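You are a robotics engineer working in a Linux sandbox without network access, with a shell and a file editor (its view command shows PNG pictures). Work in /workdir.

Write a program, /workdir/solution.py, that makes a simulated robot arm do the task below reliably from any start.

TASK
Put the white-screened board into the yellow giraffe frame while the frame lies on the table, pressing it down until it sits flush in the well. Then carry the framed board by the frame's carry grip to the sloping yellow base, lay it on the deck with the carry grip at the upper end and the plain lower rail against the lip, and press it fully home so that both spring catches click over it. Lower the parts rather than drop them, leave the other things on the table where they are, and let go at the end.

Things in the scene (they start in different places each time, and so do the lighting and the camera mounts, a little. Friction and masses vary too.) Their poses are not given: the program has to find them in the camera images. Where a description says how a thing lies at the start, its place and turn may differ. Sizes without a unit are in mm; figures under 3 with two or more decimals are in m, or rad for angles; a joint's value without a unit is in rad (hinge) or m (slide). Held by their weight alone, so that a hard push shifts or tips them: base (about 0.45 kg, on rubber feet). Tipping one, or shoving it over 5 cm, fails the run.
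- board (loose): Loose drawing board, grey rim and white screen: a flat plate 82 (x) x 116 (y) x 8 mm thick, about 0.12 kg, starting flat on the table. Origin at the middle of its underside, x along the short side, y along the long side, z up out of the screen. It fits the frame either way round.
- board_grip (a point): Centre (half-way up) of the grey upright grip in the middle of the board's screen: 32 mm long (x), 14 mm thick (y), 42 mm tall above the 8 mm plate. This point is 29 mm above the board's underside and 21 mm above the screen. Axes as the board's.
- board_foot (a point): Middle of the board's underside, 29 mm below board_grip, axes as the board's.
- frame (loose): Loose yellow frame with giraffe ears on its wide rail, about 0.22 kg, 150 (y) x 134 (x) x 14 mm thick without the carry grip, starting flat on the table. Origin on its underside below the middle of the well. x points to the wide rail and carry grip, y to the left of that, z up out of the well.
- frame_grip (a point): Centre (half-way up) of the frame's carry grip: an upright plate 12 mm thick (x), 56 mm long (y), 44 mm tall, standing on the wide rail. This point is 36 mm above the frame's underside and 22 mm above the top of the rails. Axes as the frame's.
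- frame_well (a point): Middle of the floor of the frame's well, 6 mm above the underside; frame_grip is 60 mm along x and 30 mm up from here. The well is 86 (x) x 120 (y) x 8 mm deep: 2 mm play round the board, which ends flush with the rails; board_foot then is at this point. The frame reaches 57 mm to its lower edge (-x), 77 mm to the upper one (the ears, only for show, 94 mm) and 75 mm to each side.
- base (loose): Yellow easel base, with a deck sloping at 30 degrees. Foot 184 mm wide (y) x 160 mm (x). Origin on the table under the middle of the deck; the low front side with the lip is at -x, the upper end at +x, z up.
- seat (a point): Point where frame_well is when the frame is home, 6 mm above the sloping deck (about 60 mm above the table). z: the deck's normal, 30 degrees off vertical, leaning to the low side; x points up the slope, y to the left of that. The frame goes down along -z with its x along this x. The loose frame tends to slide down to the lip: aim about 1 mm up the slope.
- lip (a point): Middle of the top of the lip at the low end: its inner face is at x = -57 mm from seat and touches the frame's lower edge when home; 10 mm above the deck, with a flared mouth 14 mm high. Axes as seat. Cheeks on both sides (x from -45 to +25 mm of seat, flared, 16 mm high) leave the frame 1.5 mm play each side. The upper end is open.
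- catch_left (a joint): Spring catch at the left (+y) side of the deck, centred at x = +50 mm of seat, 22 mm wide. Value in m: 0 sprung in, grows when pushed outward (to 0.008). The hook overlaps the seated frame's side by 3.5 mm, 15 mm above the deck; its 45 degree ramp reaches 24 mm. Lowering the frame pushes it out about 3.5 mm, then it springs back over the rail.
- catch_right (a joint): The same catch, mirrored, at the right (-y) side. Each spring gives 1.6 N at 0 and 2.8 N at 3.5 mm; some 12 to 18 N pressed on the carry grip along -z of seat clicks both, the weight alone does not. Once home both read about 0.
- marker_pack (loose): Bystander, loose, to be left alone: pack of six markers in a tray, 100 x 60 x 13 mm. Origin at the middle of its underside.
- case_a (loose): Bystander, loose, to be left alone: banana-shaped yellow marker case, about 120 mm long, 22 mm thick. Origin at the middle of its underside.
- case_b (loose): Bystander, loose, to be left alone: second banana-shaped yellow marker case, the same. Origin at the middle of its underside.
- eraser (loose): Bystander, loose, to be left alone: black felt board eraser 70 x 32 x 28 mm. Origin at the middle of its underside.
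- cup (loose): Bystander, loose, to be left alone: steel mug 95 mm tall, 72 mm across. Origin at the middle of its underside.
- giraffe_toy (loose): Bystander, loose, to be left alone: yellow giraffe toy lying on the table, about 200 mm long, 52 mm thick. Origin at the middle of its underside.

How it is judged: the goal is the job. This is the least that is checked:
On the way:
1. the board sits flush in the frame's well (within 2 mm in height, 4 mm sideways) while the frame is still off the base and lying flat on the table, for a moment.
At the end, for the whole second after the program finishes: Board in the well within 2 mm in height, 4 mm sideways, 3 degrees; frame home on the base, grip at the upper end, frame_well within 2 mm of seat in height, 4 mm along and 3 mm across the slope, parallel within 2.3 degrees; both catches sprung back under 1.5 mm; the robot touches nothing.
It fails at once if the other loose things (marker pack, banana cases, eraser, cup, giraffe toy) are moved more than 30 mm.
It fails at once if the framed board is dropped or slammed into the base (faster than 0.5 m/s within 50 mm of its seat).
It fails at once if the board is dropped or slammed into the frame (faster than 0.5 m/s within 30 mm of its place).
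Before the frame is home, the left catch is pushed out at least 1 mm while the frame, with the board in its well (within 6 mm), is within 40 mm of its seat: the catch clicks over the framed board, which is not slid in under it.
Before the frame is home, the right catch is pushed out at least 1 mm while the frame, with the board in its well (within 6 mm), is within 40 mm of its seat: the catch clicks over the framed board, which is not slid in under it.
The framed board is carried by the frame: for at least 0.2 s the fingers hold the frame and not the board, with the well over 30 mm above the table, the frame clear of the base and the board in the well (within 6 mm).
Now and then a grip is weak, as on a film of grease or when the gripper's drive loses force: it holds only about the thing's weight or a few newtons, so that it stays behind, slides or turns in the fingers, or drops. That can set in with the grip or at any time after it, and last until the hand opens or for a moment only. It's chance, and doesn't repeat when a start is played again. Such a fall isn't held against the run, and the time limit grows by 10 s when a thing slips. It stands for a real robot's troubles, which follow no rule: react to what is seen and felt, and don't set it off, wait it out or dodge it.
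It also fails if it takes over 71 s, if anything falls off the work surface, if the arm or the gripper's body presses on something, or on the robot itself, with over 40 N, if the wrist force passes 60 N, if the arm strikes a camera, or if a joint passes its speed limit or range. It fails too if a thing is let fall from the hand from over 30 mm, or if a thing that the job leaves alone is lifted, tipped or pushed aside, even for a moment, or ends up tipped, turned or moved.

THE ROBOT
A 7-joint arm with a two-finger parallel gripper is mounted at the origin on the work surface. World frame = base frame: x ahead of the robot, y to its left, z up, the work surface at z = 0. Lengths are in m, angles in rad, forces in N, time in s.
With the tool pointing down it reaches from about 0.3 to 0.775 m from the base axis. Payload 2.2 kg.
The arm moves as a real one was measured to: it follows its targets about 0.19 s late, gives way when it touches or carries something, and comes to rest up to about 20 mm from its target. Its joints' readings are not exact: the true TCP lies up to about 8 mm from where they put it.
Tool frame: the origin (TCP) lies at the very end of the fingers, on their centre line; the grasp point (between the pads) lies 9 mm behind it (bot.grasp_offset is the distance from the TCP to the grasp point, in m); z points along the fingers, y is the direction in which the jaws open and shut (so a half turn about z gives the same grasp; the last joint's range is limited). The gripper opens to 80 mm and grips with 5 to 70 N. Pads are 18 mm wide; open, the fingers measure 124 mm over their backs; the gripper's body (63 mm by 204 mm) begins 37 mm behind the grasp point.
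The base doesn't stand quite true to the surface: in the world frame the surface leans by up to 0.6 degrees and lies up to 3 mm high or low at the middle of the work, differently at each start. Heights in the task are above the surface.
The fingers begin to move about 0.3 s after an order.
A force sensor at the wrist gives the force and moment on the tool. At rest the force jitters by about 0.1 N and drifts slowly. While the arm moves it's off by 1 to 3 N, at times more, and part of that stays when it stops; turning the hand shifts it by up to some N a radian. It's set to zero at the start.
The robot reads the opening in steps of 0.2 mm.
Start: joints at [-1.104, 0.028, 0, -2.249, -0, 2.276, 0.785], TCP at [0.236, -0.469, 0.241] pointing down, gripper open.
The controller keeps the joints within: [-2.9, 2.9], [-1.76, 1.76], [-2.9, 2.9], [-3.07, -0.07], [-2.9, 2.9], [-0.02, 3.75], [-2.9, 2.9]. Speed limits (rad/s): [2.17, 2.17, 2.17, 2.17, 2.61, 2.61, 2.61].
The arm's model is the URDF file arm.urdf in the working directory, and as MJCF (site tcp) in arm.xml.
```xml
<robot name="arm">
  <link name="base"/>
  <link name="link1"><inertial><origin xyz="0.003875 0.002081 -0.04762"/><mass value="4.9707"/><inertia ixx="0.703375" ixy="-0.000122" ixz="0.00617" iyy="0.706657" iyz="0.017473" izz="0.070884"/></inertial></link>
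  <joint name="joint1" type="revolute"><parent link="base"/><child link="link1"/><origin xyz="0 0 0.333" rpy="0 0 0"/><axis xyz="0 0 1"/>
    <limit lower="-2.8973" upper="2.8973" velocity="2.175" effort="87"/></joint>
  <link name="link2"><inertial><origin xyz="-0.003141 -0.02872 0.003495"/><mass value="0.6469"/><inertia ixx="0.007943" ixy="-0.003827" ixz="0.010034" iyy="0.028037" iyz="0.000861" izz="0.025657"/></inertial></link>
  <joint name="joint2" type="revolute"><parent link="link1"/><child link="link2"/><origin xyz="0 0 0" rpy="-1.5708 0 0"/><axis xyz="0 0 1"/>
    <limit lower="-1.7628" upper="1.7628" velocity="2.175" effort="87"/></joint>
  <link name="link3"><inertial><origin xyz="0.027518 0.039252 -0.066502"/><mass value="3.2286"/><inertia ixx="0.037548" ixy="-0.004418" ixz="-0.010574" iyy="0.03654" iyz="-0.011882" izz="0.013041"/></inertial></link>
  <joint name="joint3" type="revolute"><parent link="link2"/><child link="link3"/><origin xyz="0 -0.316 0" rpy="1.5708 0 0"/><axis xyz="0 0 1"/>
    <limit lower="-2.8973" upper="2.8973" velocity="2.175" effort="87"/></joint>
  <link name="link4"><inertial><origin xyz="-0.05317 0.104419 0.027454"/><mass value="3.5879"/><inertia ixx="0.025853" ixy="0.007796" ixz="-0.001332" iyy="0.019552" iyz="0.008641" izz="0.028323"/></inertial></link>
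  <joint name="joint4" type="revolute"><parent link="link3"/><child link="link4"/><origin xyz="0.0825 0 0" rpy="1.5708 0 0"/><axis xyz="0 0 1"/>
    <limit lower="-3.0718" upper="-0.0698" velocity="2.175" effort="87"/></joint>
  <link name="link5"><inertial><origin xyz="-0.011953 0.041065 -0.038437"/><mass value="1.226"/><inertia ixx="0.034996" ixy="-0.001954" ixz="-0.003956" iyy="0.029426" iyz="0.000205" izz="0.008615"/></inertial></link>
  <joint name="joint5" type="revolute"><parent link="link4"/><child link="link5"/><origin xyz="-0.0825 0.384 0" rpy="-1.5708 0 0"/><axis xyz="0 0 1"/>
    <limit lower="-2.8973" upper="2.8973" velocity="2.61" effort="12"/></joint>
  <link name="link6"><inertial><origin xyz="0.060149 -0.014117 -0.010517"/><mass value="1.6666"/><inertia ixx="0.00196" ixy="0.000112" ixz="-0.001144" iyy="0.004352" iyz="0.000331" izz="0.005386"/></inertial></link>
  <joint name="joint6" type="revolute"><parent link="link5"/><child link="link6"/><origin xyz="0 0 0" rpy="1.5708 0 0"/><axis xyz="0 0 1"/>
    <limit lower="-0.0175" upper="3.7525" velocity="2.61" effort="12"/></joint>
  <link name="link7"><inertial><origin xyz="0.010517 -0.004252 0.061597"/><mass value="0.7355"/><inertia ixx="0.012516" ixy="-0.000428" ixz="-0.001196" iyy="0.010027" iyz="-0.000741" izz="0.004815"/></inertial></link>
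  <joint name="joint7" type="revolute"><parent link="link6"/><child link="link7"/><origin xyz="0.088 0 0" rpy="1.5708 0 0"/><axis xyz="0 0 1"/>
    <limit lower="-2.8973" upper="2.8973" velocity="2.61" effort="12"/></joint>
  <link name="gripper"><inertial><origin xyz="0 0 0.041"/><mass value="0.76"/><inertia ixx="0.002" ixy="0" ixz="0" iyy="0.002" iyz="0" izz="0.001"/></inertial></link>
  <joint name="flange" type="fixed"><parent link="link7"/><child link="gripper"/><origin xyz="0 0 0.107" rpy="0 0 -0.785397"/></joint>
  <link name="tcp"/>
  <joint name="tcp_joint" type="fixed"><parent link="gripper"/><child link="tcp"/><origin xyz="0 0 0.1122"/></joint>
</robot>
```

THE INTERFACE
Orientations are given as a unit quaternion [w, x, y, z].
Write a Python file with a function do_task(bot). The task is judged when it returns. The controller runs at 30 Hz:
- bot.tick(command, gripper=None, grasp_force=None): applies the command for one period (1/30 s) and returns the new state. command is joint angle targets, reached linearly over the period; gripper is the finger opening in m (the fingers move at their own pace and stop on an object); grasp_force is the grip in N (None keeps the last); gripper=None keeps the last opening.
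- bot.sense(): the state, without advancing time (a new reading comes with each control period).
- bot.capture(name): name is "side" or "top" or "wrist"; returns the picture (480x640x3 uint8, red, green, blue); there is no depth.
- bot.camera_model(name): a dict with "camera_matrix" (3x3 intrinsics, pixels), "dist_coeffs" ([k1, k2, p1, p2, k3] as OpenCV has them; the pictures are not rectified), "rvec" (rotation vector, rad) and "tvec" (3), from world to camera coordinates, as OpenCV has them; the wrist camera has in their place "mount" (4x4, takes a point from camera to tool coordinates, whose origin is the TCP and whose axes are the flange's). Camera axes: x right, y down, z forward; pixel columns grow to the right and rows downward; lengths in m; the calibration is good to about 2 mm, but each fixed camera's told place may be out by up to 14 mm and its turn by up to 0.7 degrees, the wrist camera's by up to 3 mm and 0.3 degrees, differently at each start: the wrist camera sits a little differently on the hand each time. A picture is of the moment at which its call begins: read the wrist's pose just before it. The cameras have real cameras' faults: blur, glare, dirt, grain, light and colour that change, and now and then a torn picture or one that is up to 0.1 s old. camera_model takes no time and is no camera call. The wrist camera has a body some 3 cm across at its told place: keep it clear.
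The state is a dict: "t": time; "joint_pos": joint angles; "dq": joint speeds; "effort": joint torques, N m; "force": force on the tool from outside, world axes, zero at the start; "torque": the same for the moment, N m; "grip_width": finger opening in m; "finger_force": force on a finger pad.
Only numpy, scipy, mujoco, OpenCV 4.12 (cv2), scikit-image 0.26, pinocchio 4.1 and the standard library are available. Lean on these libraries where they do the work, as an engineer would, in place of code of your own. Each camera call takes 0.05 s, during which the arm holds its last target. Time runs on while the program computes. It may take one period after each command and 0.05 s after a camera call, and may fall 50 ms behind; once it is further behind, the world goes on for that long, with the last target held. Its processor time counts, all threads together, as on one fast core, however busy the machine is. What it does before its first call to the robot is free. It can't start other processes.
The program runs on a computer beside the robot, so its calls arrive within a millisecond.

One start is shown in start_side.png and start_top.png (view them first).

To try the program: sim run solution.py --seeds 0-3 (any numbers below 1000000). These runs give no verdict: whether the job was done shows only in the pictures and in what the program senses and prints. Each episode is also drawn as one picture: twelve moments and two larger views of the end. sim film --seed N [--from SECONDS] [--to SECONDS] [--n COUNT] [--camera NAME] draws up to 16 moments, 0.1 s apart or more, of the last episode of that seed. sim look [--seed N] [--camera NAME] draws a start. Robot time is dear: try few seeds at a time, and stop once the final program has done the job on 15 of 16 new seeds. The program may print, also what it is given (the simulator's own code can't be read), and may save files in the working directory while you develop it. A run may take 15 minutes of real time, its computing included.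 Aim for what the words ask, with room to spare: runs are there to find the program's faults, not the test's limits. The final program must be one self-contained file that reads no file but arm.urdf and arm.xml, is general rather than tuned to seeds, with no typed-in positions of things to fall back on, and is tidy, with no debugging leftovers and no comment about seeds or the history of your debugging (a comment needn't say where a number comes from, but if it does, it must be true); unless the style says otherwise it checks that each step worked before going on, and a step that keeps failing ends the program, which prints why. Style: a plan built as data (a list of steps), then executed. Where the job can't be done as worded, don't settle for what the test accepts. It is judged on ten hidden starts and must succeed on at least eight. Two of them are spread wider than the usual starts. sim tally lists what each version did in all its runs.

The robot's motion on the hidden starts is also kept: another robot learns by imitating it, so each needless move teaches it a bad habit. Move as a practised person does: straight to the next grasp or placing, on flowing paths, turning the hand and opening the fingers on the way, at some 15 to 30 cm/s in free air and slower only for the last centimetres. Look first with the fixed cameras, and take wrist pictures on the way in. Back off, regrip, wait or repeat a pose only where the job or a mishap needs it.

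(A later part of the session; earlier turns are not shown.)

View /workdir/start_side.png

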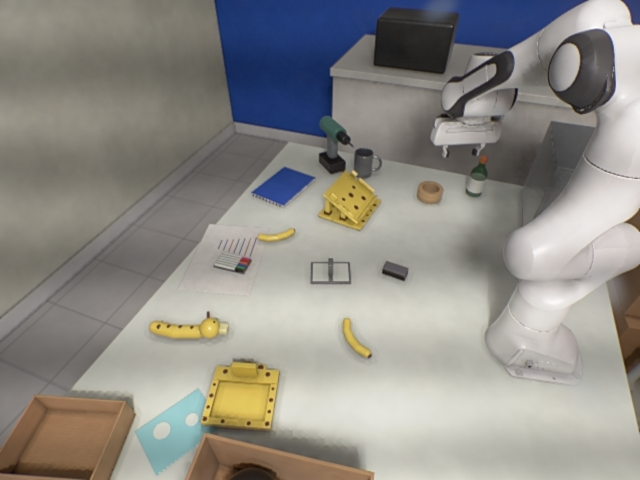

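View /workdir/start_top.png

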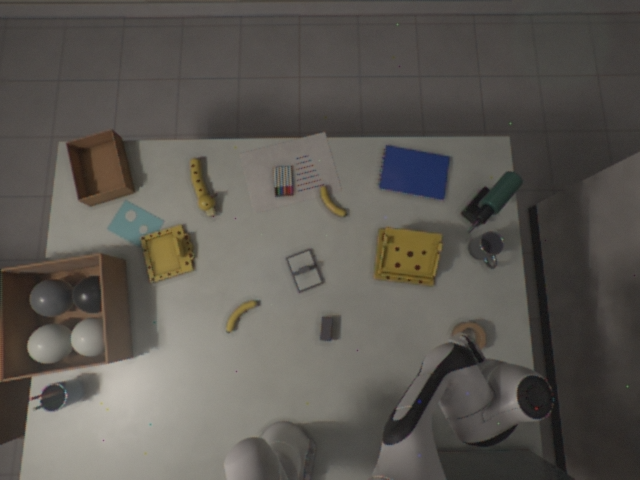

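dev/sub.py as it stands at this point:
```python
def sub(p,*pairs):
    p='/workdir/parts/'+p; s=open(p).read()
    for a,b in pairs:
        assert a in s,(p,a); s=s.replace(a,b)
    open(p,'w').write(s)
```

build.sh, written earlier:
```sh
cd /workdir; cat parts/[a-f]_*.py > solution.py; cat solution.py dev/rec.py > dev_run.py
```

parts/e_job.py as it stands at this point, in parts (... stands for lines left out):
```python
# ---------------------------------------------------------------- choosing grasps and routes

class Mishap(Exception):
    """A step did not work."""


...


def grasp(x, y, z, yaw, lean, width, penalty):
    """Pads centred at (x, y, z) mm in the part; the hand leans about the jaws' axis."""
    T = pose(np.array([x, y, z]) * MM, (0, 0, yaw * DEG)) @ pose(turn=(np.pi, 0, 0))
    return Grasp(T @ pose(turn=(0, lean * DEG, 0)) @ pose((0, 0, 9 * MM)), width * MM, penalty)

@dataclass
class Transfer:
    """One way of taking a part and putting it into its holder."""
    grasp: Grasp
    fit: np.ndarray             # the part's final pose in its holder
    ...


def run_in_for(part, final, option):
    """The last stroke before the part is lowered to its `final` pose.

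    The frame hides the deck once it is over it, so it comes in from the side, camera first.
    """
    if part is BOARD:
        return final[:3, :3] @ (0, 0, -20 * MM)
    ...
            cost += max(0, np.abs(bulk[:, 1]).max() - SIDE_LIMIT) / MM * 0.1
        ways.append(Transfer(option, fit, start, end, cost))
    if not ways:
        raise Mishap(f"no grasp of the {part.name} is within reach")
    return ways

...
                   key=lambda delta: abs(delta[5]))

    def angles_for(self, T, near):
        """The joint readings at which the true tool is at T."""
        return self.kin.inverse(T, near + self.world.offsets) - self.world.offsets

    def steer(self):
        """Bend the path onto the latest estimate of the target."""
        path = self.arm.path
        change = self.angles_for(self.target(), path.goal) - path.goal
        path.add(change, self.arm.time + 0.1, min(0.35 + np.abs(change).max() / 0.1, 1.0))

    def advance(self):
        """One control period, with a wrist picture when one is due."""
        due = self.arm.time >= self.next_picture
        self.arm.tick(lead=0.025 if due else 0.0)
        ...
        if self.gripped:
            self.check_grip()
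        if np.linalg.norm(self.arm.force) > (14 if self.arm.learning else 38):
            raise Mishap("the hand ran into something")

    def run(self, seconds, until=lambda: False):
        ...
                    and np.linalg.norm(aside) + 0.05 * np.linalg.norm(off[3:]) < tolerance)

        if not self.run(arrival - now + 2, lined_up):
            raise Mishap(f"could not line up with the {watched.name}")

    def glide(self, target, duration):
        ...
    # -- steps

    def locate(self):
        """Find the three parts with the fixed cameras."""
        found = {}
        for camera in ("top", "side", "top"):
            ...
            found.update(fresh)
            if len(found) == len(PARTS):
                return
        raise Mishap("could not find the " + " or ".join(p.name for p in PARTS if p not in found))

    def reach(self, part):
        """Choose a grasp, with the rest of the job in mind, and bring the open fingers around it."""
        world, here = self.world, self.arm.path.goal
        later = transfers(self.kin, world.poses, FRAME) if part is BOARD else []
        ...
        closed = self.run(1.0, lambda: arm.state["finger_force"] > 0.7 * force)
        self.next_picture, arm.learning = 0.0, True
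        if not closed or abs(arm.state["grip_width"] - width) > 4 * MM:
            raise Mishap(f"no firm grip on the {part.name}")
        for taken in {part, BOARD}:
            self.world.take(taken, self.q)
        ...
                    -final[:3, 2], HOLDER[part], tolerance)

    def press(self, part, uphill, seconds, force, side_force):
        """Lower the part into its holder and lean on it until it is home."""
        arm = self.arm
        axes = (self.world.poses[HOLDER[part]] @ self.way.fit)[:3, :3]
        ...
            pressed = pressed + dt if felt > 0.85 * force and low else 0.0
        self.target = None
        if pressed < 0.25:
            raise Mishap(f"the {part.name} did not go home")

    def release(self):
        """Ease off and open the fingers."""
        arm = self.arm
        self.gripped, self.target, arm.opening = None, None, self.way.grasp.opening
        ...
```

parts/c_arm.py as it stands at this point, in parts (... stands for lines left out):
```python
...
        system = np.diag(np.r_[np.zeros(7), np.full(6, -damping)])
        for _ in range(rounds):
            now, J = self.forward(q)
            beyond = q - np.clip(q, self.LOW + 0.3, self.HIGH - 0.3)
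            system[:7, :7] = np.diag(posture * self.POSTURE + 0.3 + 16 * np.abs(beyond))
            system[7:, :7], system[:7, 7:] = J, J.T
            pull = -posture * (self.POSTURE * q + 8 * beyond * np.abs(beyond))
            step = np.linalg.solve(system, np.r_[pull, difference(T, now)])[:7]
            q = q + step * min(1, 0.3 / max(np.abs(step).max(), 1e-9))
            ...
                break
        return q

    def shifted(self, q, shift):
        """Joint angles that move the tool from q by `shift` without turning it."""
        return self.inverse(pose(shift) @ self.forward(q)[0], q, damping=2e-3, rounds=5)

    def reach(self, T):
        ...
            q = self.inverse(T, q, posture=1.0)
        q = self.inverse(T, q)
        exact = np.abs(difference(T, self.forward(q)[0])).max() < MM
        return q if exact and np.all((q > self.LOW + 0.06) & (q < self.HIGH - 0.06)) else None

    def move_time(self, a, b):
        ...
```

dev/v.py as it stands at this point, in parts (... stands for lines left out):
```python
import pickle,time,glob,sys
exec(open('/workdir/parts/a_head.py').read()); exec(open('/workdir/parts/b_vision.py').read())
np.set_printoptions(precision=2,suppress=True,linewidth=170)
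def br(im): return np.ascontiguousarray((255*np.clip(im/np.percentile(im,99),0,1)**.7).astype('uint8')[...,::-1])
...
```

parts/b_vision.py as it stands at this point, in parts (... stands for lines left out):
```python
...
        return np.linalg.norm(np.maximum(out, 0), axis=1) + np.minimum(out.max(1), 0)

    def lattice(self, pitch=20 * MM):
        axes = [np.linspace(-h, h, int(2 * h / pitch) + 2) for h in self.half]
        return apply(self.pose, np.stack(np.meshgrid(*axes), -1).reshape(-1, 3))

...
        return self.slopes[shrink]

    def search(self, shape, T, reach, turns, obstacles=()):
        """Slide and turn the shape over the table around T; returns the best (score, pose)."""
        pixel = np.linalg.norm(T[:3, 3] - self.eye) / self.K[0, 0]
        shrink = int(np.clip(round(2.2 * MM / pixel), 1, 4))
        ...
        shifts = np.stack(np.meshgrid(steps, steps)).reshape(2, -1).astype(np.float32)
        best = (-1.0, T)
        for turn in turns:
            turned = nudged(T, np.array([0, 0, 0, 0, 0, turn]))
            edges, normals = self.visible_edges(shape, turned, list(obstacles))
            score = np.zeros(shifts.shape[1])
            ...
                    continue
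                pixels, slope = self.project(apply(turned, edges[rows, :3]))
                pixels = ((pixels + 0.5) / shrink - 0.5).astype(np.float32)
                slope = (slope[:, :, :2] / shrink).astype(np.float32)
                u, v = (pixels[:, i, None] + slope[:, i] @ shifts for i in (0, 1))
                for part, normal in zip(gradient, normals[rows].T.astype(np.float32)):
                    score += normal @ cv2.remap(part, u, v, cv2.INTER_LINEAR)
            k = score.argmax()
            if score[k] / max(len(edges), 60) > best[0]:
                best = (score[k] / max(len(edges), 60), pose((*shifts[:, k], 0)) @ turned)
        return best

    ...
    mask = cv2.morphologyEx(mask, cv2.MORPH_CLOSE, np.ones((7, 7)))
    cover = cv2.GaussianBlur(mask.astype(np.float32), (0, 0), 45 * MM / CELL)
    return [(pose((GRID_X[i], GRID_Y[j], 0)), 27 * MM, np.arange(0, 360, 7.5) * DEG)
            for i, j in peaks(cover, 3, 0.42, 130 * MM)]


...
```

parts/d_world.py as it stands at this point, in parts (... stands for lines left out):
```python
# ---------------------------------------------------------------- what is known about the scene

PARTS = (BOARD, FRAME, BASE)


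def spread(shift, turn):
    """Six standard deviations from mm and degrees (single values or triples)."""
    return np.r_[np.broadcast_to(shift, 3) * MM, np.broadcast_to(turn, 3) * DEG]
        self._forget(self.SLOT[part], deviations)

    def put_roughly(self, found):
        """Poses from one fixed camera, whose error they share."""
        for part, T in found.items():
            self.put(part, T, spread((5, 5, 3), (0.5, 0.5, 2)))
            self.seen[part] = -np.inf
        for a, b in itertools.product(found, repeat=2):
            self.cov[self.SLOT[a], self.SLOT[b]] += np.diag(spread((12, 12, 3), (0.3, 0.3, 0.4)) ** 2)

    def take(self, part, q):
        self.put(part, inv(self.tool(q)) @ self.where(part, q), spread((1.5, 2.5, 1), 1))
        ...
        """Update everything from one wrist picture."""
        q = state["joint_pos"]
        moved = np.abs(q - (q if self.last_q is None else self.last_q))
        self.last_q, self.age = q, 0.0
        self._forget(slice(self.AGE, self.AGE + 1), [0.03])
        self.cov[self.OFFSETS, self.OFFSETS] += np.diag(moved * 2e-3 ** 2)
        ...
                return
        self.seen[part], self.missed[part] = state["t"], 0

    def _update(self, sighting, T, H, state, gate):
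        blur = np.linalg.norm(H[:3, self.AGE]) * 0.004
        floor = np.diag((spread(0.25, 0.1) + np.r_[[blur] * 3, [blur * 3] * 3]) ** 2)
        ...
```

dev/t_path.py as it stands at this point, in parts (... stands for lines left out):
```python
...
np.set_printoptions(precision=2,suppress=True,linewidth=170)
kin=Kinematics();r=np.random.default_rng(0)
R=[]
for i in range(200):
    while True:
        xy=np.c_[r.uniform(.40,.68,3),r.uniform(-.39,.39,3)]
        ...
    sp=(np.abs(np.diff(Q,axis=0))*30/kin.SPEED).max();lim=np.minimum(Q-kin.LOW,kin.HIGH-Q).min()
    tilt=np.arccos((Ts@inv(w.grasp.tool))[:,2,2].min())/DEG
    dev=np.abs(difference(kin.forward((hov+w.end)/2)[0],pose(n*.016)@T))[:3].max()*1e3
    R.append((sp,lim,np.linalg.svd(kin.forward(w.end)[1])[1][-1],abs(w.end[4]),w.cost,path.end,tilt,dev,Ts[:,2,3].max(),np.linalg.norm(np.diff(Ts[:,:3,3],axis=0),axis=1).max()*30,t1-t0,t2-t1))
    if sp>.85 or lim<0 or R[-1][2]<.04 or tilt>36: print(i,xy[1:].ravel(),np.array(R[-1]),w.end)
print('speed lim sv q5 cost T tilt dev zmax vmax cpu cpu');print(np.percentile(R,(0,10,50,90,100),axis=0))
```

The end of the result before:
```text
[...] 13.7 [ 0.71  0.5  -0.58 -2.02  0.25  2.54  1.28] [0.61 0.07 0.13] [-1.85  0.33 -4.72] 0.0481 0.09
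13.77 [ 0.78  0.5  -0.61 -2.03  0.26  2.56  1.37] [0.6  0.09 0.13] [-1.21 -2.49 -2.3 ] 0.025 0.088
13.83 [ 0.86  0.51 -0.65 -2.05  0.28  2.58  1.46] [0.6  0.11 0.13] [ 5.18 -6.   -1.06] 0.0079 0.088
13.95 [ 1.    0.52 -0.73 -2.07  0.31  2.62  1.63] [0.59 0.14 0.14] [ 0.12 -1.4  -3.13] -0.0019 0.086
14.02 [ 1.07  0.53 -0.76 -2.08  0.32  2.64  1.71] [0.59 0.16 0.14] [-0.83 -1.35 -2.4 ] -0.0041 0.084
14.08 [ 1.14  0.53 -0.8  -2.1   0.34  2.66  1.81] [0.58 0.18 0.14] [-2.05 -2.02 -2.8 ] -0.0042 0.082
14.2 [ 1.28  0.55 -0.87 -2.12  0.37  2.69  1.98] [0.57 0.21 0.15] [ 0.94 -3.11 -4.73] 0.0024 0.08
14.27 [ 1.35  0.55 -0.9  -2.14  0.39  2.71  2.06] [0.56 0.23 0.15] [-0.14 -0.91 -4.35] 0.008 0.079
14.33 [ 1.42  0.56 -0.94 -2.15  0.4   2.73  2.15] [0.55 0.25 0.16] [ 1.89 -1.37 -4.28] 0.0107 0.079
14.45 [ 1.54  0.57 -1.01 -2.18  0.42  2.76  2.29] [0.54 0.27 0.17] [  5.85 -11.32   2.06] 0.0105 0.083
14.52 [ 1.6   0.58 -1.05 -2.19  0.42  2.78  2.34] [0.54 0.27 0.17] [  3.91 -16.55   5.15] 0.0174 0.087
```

View /workdir/pics/part_1_3.png

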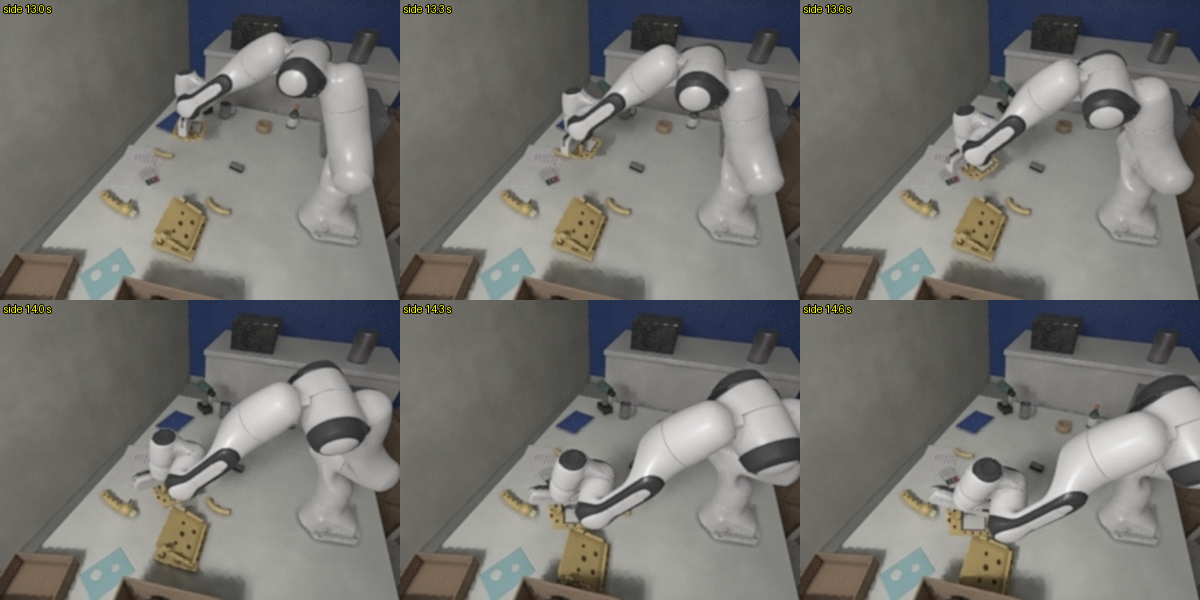

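```bash
cd /workdir; cat > parts/e_job.py <<'E'
# ---------------------------------------------------------------- choosing grasps and routes

class Mishap(Exception):
    """A step did not work."""


@dataclass
class Grasp:
    tool: np.ndarray            # the tool's pose in the part
    width: float                # of the grip between the pads
    penalty: float              # seconds that a plainer grasp is worth

    @property
    def opening(self):
        return self.width + 20 * MM


def grasp(x, y, z, yaw, lean, width, penalty):
    """Pads centred at (x, y, z) mm in the part; the hand leans about the jaws' axis."""
    T = pose(np.array([x, y, z]) * MM, (0, 0, yaw * DEG)) @ pose(turn=(np.pi, 0, 0))
    return Grasp(T @ pose(turn=(0, lean * DEG, 0)) @ pose((0, 0, 9 * MM)), width * MM, penalty)


GRASPS = {
    BOARD: [grasp(0, 0, z, yaw, 0, 32 if yaw % 180 else 14, high + (2 if yaw % 180 else 0))
            for yaw in (0, 90, 180, 270) for z, high in ((32, 0), (41, 0.7))],
    FRAME: [grasp(60, y, z, yaw, lean, 12, high + abs(y) / 15 + abs(lean) / 12)
            for yaw in (90, 270) for y, lean in ((0, 0), (-14, 0), (14, 0), (0, -20), (0, 20))
            for z, high in ((40, 0), (48, 0.7))],
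}
HOLDER = {BOARD: FRAME, FRAME: BASE}
FITS = {BOARD: [WELL, WELL @ pose(turn=(0, 0, np.pi))], FRAME: [HOME]}      # final poses in the holder
HULLS = {BOARD: BOARD.boxes[:2], FRAME: FRAME.boxes,
         BASE: [box((-66, 82), (-84, 84), (-45, 18), SEAT), box((-70, 92), (-92, 92), (0, 8))]}
UP = np.array([0, 0, 1.0])
SIDE_LIMIT = 0.45               # tall clutter stands along the table's sides
OVER_CLUTTER = 58 * MM          # clears the loose things that lie among the parts


def hand_bulk(pitch):
    """Points on the underside of the gripper's body and of the wrist camera, in the tool frame."""
    return np.vstack([box((-32, 32), (-102, 102), (-46, -46)).lattice(pitch),
                      box((57, 93), (-24, 12), (-74, -74)).lattice(pitch)])


def clearance(points, boxes):
    return np.min([b.distance(points) for b in boxes], axis=0)


@dataclass
class Transfer:
    """One way of taking a part and putting it into its holder."""
    grasp: Grasp
    fit: np.ndarray
    start: np.ndarray           # joint angles at the grasp
    end: np.ndarray             # and at the placing
    cost: float


def run_in(part, final, option):
    """The last stroke before the part is lowered to its `final` pose.

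    The frame hides the deck once it is over it, so it comes in from the side, camera first.
    """
    if part is BOARD:
        return final[:3, :3] @ (0, 0, -20 * MM)
    return final[:3, :3] @ (0, np.sign(option.tool[1, 0]) * 120 * MM, -15 * MM)


def transfers(kin, poses, part):
    """All feasible ways for one part, priced by time and by the room that the hand has."""
    boxes, bulk = [b.moved(poses[other]) for other in PARTS for b in other.boxes], hand_bulk(10 * MM)
    ways = []
    for option, fit in itertools.product(GRASPS[part], FITS[part]):
        final = poses[HOLDER[part]] @ fit
        tools = poses[part] @ option.tool, final @ option.tool
        start, end = (kin.reach(T) for T in tools)
        if start is None or end is None:
            continue
        last = run_in(part, final, option)
        cost = option.penalty + kin.move_time(start, kin.shifted(end, -last, posture=1.0))
        if last[:2] @ (tools[1] - tools[0])[:2, 3] < -0.005:
            cost += 2           # it would have to pass the holder and come back
        for points in (apply(T, bulk) for T in tools):
            cost += max(0, 9 * MM - clearance(points, boxes).min()) / MM * 0.7
            cost += max(0, np.abs(points[:, 1]).max() - SIDE_LIMIT) / MM * 0.1
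        ways.append(Transfer(option, fit, start, end, cost))
    if not ways:
        raise Mishap(f"no grasp of the {part.name} is within reach")
    return ways


ARCHES = sorted(itertools.product(np.arange(0.03, 0.27, 0.02), (0.7, 0.5, 0.3)),
                key=lambda arch: arch[0] - 0.15 * arch[1])      # (rise, overlap), best first


def route(kin, start, goal, leave, last, points, boxes):
    """Strokes of a low, round arch between two sets of joint angles that keeps `points` clear.

    The tool sets off along `leave` and ends with the shift `last`; `points` are in the tool frame.
    """
    z_start, z_goal = (kin.forward(q)[0][2, 3] for q in (start, goal))
    corners, best = {}, (-np.inf, None)
    for rise, overlap in ARCHES:
        height = min(z_start, z_goal) + rise
        up = max(height - z_start, 0) / leave[2]
        down = np.r_[last[:2], min(z_goal - height, last[2])]
        if rise not in corners:
            corners[rise] = kin.shifted(start, up * leave), kin.shifted(goal, -down, posture=1.0)
        first, second = corners[rise]
        t_up, t_over = 0.45 + up / 0.22, kin.move_time(first, second)
        t_down = 0.7 + np.linalg.norm(down) / 0.2
        over_at = t_up * (1 - overlap) if up else 0.0
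        down_at = over_at + max(t_over - 0.25 - 0.6 * overlap, 0.25)
        path = Path(start, [(first - start, 0, t_up), (second - first, over_at, t_over),
                            (goal - second, down_at, t_down)])
        tools = np.array([kin.forward(q)[0] for q in path.at(np.linspace(0, path.end, 40))])
        swept = points @ tools[:, :3, :3].transpose(0, 2, 1) + tools[:, None, :3, 3]
        aside = [np.hypot(*(swept - swept[k]).T[:2]).T for k in (0, -1)]
        slack = (swept[..., 2] - np.minimum(3 * np.minimum(*aside) - 15 * MM, OVER_CLUTTER)).min()
        if slack > min(best[0], 0):
            room = clearance(swept.reshape(-1, 3), boxes).reshape(swept.shape[:2])
            needed = np.minimum(np.minimum(room[0] + 0.25 * aside[0], room[-1] + 0.12 * aside[1]), 22 * MM)
            slack = min(slack, (room - needed).min() + 4 * MM)
        best = max(best, (slack, path), key=lambda option: option[0])
        if slack > 0:
            break
    path = best[1]
    speeds = np.abs(np.diff(path.at(np.arange(0, path.end, PERIOD)), axis=0)) / PERIOD / kin.SPEED
    slower = max(1.0, speeds.max() / 0.7)
    return [(change, at * slower, duration * slower) for change, at, duration in path.strokes]


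# ---------------------------------------------------------------- moving while watching

class Pilot:
    """Runs the arm and the wrist camera together, and raises a Mishap when something goes wrong."""

    def __init__(self, bot):
        self.bot, self.kin = bot, Kinematics()
        self.arm = Arm(bot, self.kin)
        self.world = World(self.kin, bot.camera_model("wrist"))
        self.target = None          # function giving the wanted tool pose, followed while set
        self.hold = None
        self.guarded = True
        self.next_picture = 0.0

    @property
    def q(self):
        return self.arm.state["joint_pos"]

    def where(self, part):
        return self.world.where(part, self.q)

    def angles_for(self, T, near):
        """The joint readings at which the true tool is at T."""
        return self.kin.inverse(T, near + self.world.offsets) - self.world.offsets

    def steer(self):
        """Bend the path onto the latest estimate of the target."""
        path = self.arm.path
        change = self.angles_for(self.target(), path.goal) - path.goal
        path.add(change, self.arm.time + 0.1, 0.35 + np.abs(change).max() / 0.2)

    def advance(self):
        """One control period, with a wrist picture when one is due."""
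        due = self.arm.time >= self.next_picture
        self.arm.tick(lead=0.025 if due else 0.0)
        if due:
            state = self.arm.sense()
            self.world.observe(self.bot.capture("wrist"), state)
            self.next_picture = state["t"] + 0.19
        if self.guarded:
            self.check()
        if due and self.target:
            self.steer()

    def check(self):
        arm, hold = self.arm, self.hold
        if np.linalg.norm(arm.force) > (14 if arm.learning else 36):
            raise Mishap("the hand ran into something")
        if hold is None:
            return
        if arm.state["grip_width"] < hold.width - 4 * MM:
            raise Mishap(f"the {hold.part.name} came out of the fingers")
        slip = difference(hold.tool, inv(self.world.poses[hold.part]))
        if arm.learning and (np.linalg.norm(slip[:3]) > 9 * MM or np.linalg.norm(slip[3:]) > 8 * DEG
                             or arm.state["grip_width"] > hold.width + 3 * MM
                             or min(self.world.missed[part] for part in self.world.held) >= 3):
            raise Mishap(f"the {hold.part.name} slipped in the fingers")

    def run(self, seconds, until=lambda: False):
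        """Carry on for so long, or until the condition holds; says whether it did."""
        deadline = self.arm.time + seconds
        while self.arm.time < deadline:
            self.advance()
            if until():
                return True
        return False

    def arch_to(self, goal, last):
        """Set off for the joint angles `goal`, over whatever is in the way."""
        arm, world = self.arm, self.world
        start = arm.path.goal
        points = [hand_bulk(24 * MM)] + [b.lattice(0.1) for b in hand_boxes(arm.opening)[1:]]
        if self.hold:
            part = self.hold.part
            points.append(apply(world.poses[part], part.boxes[0].lattice(30 * MM)))
        boxes = [b.moved(T) for part, T in world.poses.items() if part not in world.held
                 for b in HULLS[part]]
        leave = -world.tool(start)[:3, 2]
        if self.hold:
            leave = self.hold.origin[:3, 2]
        strokes = route(self.kin, start + world.offsets, goal + world.offsets, leave, last,
                        np.vstack(points), boxes)
        now = arm.sense()["t"] + 0.05
        for change, at, duration in strokes:
            arm.path.add(change, now + at, duration)

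    def travel(self, target, near, last, axis, watched, tolerance):
        """Arch over to the target pose; returns, still moving, once lined up with it along `axis`."""
        arm, world = self.arm, self.world
        self.arch_to(self.angles_for(target(), near), last)
        self.target, arrival = target, arm.path.end

        def lined_up():
            off = difference(target(), world.tool(self.q))
            aside = off[:3] - axis * (off[:3] @ axis)
            return (arm.time > arrival - 0.55 and world.doubt(watched, arm.state) < 2 * MM
                    and np.linalg.norm(aside) + 0.05 * np.linalg.norm(off[3:]) < tolerance)

        if not self.run(arrival - arm.time + 2, lined_up):
            raise Mishap(f"could not line up with the {watched.name}")

    def glide(self, target, duration):
        """Go on in a straight line to a nearby target pose."""
        path = self.arm.path
        self.target, T = target, self.world.tool(path.goal)
        change, span = difference(target(), T), duration / 2.2
        for k in range(3):
            q = self.angles_for(nudged(T, change * (k + 1) / 3), path.goal)
            path.add(q - path.goal, self.arm.time + 0.1 + 0.6 * span * k, span)

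    def shift(self, change, duration):
        path, self.target = self.arm.path, None
        path.add(self.kin.shifted(path.goal, change) - path.goal, self.arm.time + 0.05, duration)


# ---------------------------------------------------------------- the steps

@dataclass
class Hold:
    part: Shape
    width: float
    tool: np.ndarray            # the tool's pose in the part, as first seen
    origin: np.ndarray          # where the part lay
    angles: np.ndarray          # and the arm's joints then


class Job(Pilot):
    way = None                  # the Transfer under way

    def misfit(self, part):
        """How the part lies relative to its final pose in its holder, in that pose's axes."""
        T = inv(self.where(HOLDER[part])) @ self.where(part)
        return min((difference(inv(fit) @ T, np.eye(4)) for fit in FITS[part]),
                   key=lambda delta: abs(delta[5]))

    def is_home(self, part):
        limits = spread((4, 4, 2.5), 3) if part is BOARD else spread((4, 3.5, 2.5), 2.5)
        return bool(np.all(np.abs(self.misfit(part)) < limits))

    def is_entered(self, part):
        """Whether the part lies within its holder's guides, so that it only needs pressing."""
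        limits = spread((2, 2, 6), (6, 6, 2)) if part is BOARD else spread((6, 4, 20), (10, 12, 3))
        return bool(np.all(np.abs(self.misfit(part)) < limits))

    def placed(self, part, uphill, height):
        """The target that puts the held part so far off its final pose."""
        poses, offset = self.world.poses, self.way.fit @ pose((uphill, 0, height))
        return lambda: poses[HOLDER[part]] @ offset @ inv(poses[part])

    def locate(self):
        """Find the three parts with the fixed cameras."""
        missing = list(PARTS)
        for camera in ("top", "top", "side"):
            view = View(self.bot.capture(camera), self.bot.camera_model(camera))
            matches = {part: find(view, part) for part in missing}
            self.world.put_roughly({part: T for part, (score, T) in matches.items() if score > 0.5})
            missing = [part for part in missing if part not in self.world.poses]
            if not missing:
                return
        raise Mishap("could not find the " + " or ".join(part.name for part in missing))

    def reach(self, part):
        """Choose a grasp, with the rest of the job in mind, and bring the open fingers around it."""
        world, kin, here = self.world, self.kin, self.arm.path.goal
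        later = transfers(kin, world.poses, FRAME) if part is BOARD else []
        self.way = way = min(transfers(kin, world.poses, part), key=lambda w: (
            kin.move_time(here, w.start) + w.cost
            + min((kin.move_time(w.end, n.start) + n.cost for n in later), default=0)))
        self.arm.opening = way.grasp.opening

        def above(gap):
            return lambda: world.poses[part] @ way.grasp.tool @ pose((0, 0, -gap))

        axis = above(0)()[:3, 2]
        self.travel(above(38 * MM), way.start, axis * 20 * MM, axis, part, 4 * MM)
        self.glide(above(0), 0.7)
        self.run(0.42)

    def grip(self, part, force):
        arm, world, width = self.arm, self.world, self.way.grasp.width
        arm.opening, arm.grip_force = 0.0, force
        self.run(0.3)
        self.target, self.next_picture, arm.learning = None, np.inf, False
        firm = self.run(0.8, lambda: arm.state["finger_force"] > 0.7 * force)
        self.next_picture, arm.learning = 0.0, True
        if not firm or abs(arm.state["grip_width"] - width) > 4 * MM:
            raise Mishap(f"no firm grip on the {part.name}")
        origin = world.poses[part]
        for taken in {part, BOARD}:
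            world.take(taken, self.q)
        self.advance()
        self.hold = Hold(part, arm.state["grip_width"], inv(world.poses[part]), origin, self.q)

    def carry(self, part, mass, hover, uphill, tolerance):
        """Bring the part to just above its place."""
        if self.is_entered(part):
            return
        self.arm.push = 9.8 * mass * UP
        final = self.world.poses[HOLDER[part]] @ self.way.fit
        close = np.linalg.norm(self.misfit(part)[:2]) < 50 * MM
        last = -10 * MM * final[:3, 2] if close else run_in(part, final, self.way.grasp)
        self.travel(self.placed(part, uphill, hover), self.way.end, last, final[:3, 2],
                    HOLDER[part], tolerance)

    def press(self, part, uphill, seconds, force, downhill_force):
        """Lower the part into its holder and lean on it until it is home."""
        arm = self.arm
        slope, _, normal = (self.world.poses[HOLDER[part]] @ self.way.fit)[:3, :3].T
        weight, free = arm.push, arm.force.copy()
        self.glide(self.placed(part, uphill, -0.5 * MM), seconds)
        lean, pressed, bottom = 0.0, 0.0, arm.path.end - 0.2
        while pressed < 0.2:
            before = arm.time
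            if before > bottom + 2:
                raise Mishap(f"the {part.name} did not go home")
            self.advance()
            dt, felt, lag = arm.time - before, (arm.force - free) @ normal, -arm.error[:3] @ normal
            if felt > 3 or arm.time > bottom:
                self.target, arm.learning = None, False
                wanted = force + 1 if arm.time > bottom or lag > 2 * MM else 0
                lean = np.clip(lean + dt * np.clip(5 * (wanted - felt), -40, 30), 0, force + 8)
            low = self.misfit(part)[2] < 4 * MM
            arm.push = weight - lean * normal - low * downhill_force * lean / force * slope
            pressed = pressed + dt if felt > 0.85 * force and low else 0.0

    def release(self):
        """Ease off and open the fingers."""
        arm = self.arm
        self.hold, self.target, arm.opening = None, None, self.way.grasp.opening
        arm.path, push = Path(arm.path.at(arm.time)), arm.push
        arm.path.add(self.q - arm.path.origin, arm.time, 0.35)
        for share in np.linspace(0.85, 0, 8):
            arm.push = share * push
            arm.tick()
        self.world.drop(self.q, spread(1.5, 0.7))
        if not self.run(1.0, lambda: arm.state["grip_width"] > self.way.grasp.width + 6 * MM):
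            raise Mishap("the fingers did not open")
        arm.learning = True

    def withdraw(self):
        self.shift(-0.08 * self.world.tool(self.q)[:3, 2], 0.8)
        self.run(0.85)

    def confirm(self, parts):
        for part in parts:
            print(f"{self.arm.time:.2f}", part.name, np.round(self.misfit(part) / spread(1, 1), 2), self.world.missed[part])  # DEV
            if not self.is_home(part):
                raise Mishap(f"the {part.name} is not home in the {HOLDER[part].name}")

    # -- after a mishap

    def recover(self):
        """Get the hand empty and clear, and find out where the loose parts now lie."""
        arm, world = self.arm, self.world
        if self.way is None:
            return
        self.guarded, self.target, pressing = False, None, not arm.learning
        arm.halt()
        loose = set(world.held) or {part for part in (BOARD, FRAME) if world.missed[part]}
        if self.hold and not pressing and self.still_holding():
            self.set_down()
        if self.hold and not self.still_holding():
            world.drop(self.q, spread(5, 3))
        self.release()
        self.guarded = True
        self.shift(-np.clip(0.12 - world.tool(self.q)[2, 3], 0.04, 0.07) * world.tool(self.q)[:3, 2], 0.6)
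        self.run(0.65)
        for part in (FRAME, BOARD):
            if part in loose and not (world.missed[part] == 0 and arm.time - world.seen[part] < 0.5):
                self.seek(part)

    def still_holding(self):
        return self.arm.state["grip_width"] > self.hold.width - 4 * MM

    def set_down(self):
        """Lower a part that is slipping: where it was taken from, which is known to be free."""
        arm, hold, world = self.arm, self.hold, self.world
        origin = world.tool(hold.angles)
        if np.linalg.norm((world.tool(arm.path.goal) - origin)[:2, 3]) > 25 * MM:
            self.arch_to(self.kin.shifted(hold.angles, 35 * MM * UP), -10 * MM * UP)
            if self.run(arm.path.end - arm.time - 0.3, lambda: not self.still_holding()):
                arm.halt()
                return
        drop = max((world.tool(arm.path.goal) - origin)[2, 3], 0)
        self.shift(-drop * UP, 0.4 + drop / 0.07)
        self.run(arm.path.end - arm.time, lambda: arm.force[2] > 3 or not self.still_holding())
        arm.halt()

    def seek(self, part):
        """Find a part that has fallen: from here, or else with the arm out of the cameras' way."""
        for attempt in range(2):
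            for camera in ("wrist", "top", "side"):
                state = self.arm.sense()
                if self.world.refind(part, self.bot.capture(camera), self.bot.camera_model(camera), state):
                    return
            if attempt == 0:
                x, y, z = self.world.tool(self.q)[:3, 3]
                self.shift(np.r_[np.array([x, y]) * (0.36 / np.hypot(x, y) - 1), max(0.28 - z, 0)], 1.4)
                self.run(1.5)
        raise Mishap(f"the {part.name} cannot be found lying upright")


E
cat > parts/f_plan.py <<'E'
# ---------------------------------------------------------------- the plan

@dataclass
class Step:
    name: str
    action: object
    arguments: dict
    stage: Shape = None         # the part that this step helps to bring home


PLAN = [
    Step("find the parts", Job.locate, {}),
    Step("reach for the board", Job.reach, dict(part=BOARD), BOARD),
    Step("grip the board", Job.grip, dict(part=BOARD, force=50), BOARD),
    Step("carry the board to the frame", Job.carry,
         dict(part=BOARD, mass=0.12, hover=15 * MM, uphill=0, tolerance=1.3 * MM), BOARD),
    Step("press the board flush", Job.press,
         dict(part=BOARD, uphill=0, seconds=0.9, force=7, downhill_force=0), BOARD),
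    Step("let go of the board", Job.release, {}, BOARD),
    Step("reach for the frame", Job.reach, dict(part=FRAME), FRAME),
    Step("check the board", Job.confirm, dict(parts=[BOARD]), FRAME),
    Step("grip the frame", Job.grip, dict(part=FRAME, force=68), FRAME),
    Step("carry the frame to the base", Job.carry,
         dict(part=FRAME, mass=0.34, hover=34 * MM, uphill=1.5 * MM, tolerance=2.5 * MM), FRAME),
    Step("press the frame home", Job.press,
         dict(part=FRAME, uphill=1.5 * MM, seconds=1.2, force=19, downhill_force=2), FRAME),
    Step("let go of the frame", Job.release, {}, FRAME),
    Step("withdraw the hand", Job.withdraw, {}, FRAME),
    Step("check the result", Job.confirm, dict(parts=[FRAME, BOARD]), FRAME),
]
TRIES = 4


def resume_at(job):
    """Index of the step to go on from, judged by where the parts lie."""
    if len(job.world.poses) < len(PARTS):
        return 0
    stage = FRAME if job.is_home(BOARD) else BOARD
    return [step.stage for step in PLAN].index(stage)


def do_task(bot):
    job, failures, index = Job(bot), [0] * len(PLAN), 0
    while index < len(PLAN):
        step = PLAN[index]
        try:
            print(f"{job.arm.time:.1f} {step.action.__name__}", end="; ")  # DEV
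            step.action(job, **step.arguments)
            index += 1
        except Mishap as mishap:
            print(f"{job.arm.time:.1f} s, '{step.name}': {mishap}")
            failures[index] += 1
            try:
                job.recover()
            except Mishap as stuck:
                print(f"Stopping: {stuck}")
                return
            if failures[index] >= TRIES:
                print(f"Stopping: '{step.name}' failed {TRIES} times")
                return
            index = resume_at(job)
    print(f"Done after {job.arm.time:.1f} s")
E
python - <<'E'
import sys; sys.path.insert(0,'dev')
from sub import sub
sub('c_arm.py',("def shifted(self, q, shift):","def shifted(self, q, shift, posture=0.0):"),("q, damping=2e-3, rounds=5)","q, posture, damping=1e-3, rounds=6)"),
("(q > self.LOW + 0.06) & (q < self.HIGH - 0.06)","(q > self.LOW + 0.02) & (q < self.HIGH - 0.02)"),
("self.LOW + 0.3, self.HIGH - 0.3","self.LOW + 0.25, self.HIGH - 0.25"),("16 * np.abs(beyond)","40 * np.abs(beyond)"),("8 * beyond","20 * beyond"))
sub('b_vision.py',("int(2 * h / pitch) + 2) for","int(np.ceil(2 * h / pitch)) + 1) for"),
("Slide and turn the shape over the table around T;","Slide and turn the shape in its own plane around T;"),
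("turned = nudged(T, np.array([0, 0, 0, 0, 0, turn]))","turned = T @ pose(turn=(0, 0, turn))"),
("slope = (slope[:, :, :2] / shrink)","slope = (slope @ T[:3, :2] / shrink)"),
("pose((*shifts[:, k], 0)) @ turned","pose(T[:3, :2] @ shifts[:, k]) @ turned"),
("for i, j in peaks(cover, 3, 0.42, 130 * MM)]","for i, j in peaks(cover, 3, 0.42, 130 * MM)]"))
sub('d_world.py',("""            self.put(part, T, spread((5, 5, 3), (0.5, 0.5, 2)))
            self.seen[part] = -np.inf
        for a, b in itertools.product(found, repeat=2):
            self.cov[self.SLOT[a], self.SLOT[b]] += np.diag(spread((12, 12, 3), (0.3, 0.3, 0.4)) ** 2)
""","""            self.put(part, T, spread((5, 5, 1), (0.15, 0.15, 2)))
        shared = np.diag(spread((12, 12, 3), (0.35, 0.35, 0.4)) ** 2)
        follow = {part: carried(np.eye(3), T[:3, 3] - (0.5, 0, 0)) for part, T in found.items()}
        for a, b in itertools.product(found, repeat=2):
            self.cov[self.SLOT[a], self.SLOT[b]] += follow[a] @ shared @ follow[b].T
"""),("Poses from one fixed camera, whose error they share.","Poses from one fixed camera; they share its error and the table's lean."),
("    def _update(self",'''    def refind(self, part, image, model, state):
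        """Look for a part that has fallen: on the table, askew on another part, or on the deck."""
        tool, wrist = self.tool(state["joint_pos"]), "mount" in model
        view = View(image, model, tool @ self.mount if wrist else None)
        obstacles = [b.moved(tool) for b in hand_boxes(state["grip_width"])]
        deck, all_round = self.poses[BASE] @ HOME, np.arange(0, 360, 6) * DEG
        matches = [find(view, part, obstacles)] + [
            view.search(part, deck @ pose((0, 0, height)), 60 * MM, all_round, obstacles)
            for height in (4 * MM, 18 * MM)]
        best = (0.0, None)
        for _, flat in sorted(matches, key=lambda match: -match[0])[:2]:
            for height, tilt in ASKEW if flat is not None else ():
                T = view.search(part, flat @ pose((0, 0, height), tilt), 18 * MM, [0], obstacles)[1]
                sighting = view.fit(part, T, spread(10, 6), obstacles, reaches=(10, 5, 3)) if wrist else None
                if sighting and sighting.quality > 0.8 and sighting.count > 30:
                    best = max(best, (sighting.quality, sighting.pose), key=lambda match: match[0])
                elif not wrist:
                    best = max(best, view.search(part, T, 3 * MM, np.array([-2, 0, 2]) * DEG, obstacles),
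                               key=lambda match: match[0])
        if best[0] < 0.5:
            return False
        self.put(part, best[1], spread(3, 2) if wrist else spread((14, 14, 8), (6, 6, 3)))
        return True

    def _update(self'''),
("def spread(",'''ASKEW = [(0, (0, 0, 0)), (12 * MM, (0, 0, 0))] + [      # heights and tilts of a part after a fall
    (10 * MM, np.array(axis) * 10 * DEG) for axis in ((1, 0, 0), (-1, 0, 0), (0, 1, 0), (0, -1, 0))]


def spread('''),("PARTS = (BOARD, FRAME, BASE)\n\n\n","PARTS = (BOARD, FRAME, BASE)\n"),
("self.last_q, self.age = q, 0.0","self.last_q, self.age = q, 0.012"))
E
sh dev/build.sh; python - <<'E'
s=open('dev/t_path.py').read()
a=s.index('    pts=');b=s.index('    Q=path')
s=s[:a]+'''    pts=np.vstack([hand_bulk(.024)]+[b.lattice(.1) for b in hand_boxes(0)[1:]]+[apply(inv(w.grasp.tool),FRAME_PLATE.lattice(.03))])
    st=route(kin,w.start,hov,UP,run_in(FRAME,P[BASE]@HOME,w.grasp),pts,[b.moved(P[BASE]) for b in HULLS[BASE]]);path=Path(w.start,st);t2=time.process_time()
'''+s[b:]
s=s.replace("    R.append((","    fine=apply(inv(w.grasp.tool),FRAME_PLATE.lattice(.007));clr=min(clearance(apply(X,fine),[b.moved(P[BASE]) for b in BASE.boxes]).min() for X in Ts[15::2])*1e3;back=run_in(FRAME,P[BASE]@HOME,w.grasp)[:2]@(T-Ts[0])[:2,3]<-.005\n    R.append((").replace("t2-t1))","t2-t1,clr,w.grasp.penalty,back,st[1][1]/st[0][2]))").replace("or tilt>36","or tilt>40 or clr<6").replace("cpu cpu","cpu cpu clr pen back 1-ov").replace("(0,10,50,90,100)","(0,10,50,75,90,100)").replace('range(200)','range(120)')
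open('dev/t_path.py','w').write(s)
E
OMP_NUM_THREADS=1 python dev/t_path.py | tail -30
```

```text
2 [ 0.49 -0.21  0.51  0.1 ] [ 0.7  -0.01  0.11  0.03  3.53  6.49 30.    0.45  0.23  0.27  0.06  0.05  8.01  0.    0.    0.3 ] [ 0.04  0.35  0.13 -2.51 -0.03  3.38 -0.86]
5 [ 0.64 -0.05  0.42  0.36] [ 0.7   0.21  0.15  0.07  3.13  5.43 33.19  0.74  0.28  0.3   0.07  0.06  4.7   0.    0.    0.7 ] [ 1.66  0.59 -0.91 -2.32 -0.07  2.95  0.42]
19 [0.65 0.11 0.41 0.23] [  0.69   0.11   0.11   0.05   1.97   3.49  30.16   0.89   0.15   0.18   0.05   0.06 -16.     0.     0.     0.5 ] [ 1.72  0.51 -1.11 -2.62  0.05  3.13  0.24]
63 [ 0.62 -0.09  0.42  0.29] [ 0.7   0.25  0.11  0.04  2.38  4.56 32.39  1.07  0.27  0.25  0.05  0.07  4.73  0.    0.    0.3 ] [ 1.55  0.48 -0.88 -2.52  0.04  3.22 -0.02]
76 [0.61 0.33 0.42 0.03] [ 0.7  -0.03  0.06  0.28  2.29  4.62 30.06  4.06  0.27  0.26  0.06  0.05  5.64  0.    0.    0.5 ] [-0.71  0.25  0.65 -2.81 -0.28  3.48  2.15]
112 [0.67 0.04 0.44 0.03] [ 0.7   0.2   0.08  0.17  2.29  4.4  30.    1.86  0.2   0.21  0.06  0.06  2.87  0.    0.    0.7 ] [-0.36  0.24  0.36 -2.76 -0.17  3.49 -0.89]
speed lim sv q5 cost T tilt dev zmax vmax cpu cpu clr pen back 1-ov
[[  0.23  -0.03   0.06   0.     1.02   1.96  30.     0.23   0.15   0.17   0.04   0.02 -16.     0.     0.     0.3 ]
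 [  0.48   0.1    0.09   0.     1.52   2.52  30.     0.28   0.16   0.22   0.05   0.02   7.95   0.     0.     0.3 ]
 [  0.68   0.34   0.14   0.04   2.65   3.46  30.     0.51   0.18   0.27   0.06   0.03   8.     0.     0.     0.3 ]
 [  0.7    0.52   0.17   0.08   3.76   4.35  30.88   0.93   0.21   0.32   0.06   0.04   8.01   0.     0.     0.3 ]
 [  0.7    0.64   0.17   0.13   5.02   4.99  32.39   1.25   0.24   0.34   0.06   0.05   8.02   0.93   0.     0.3 ]
 [  0.7    0.78   0.19   0.53  12.97   6.49  36.3    4.06   0.28   0.37   0.07   0.07   8.07   1.67   1.     0.7 ]]
```

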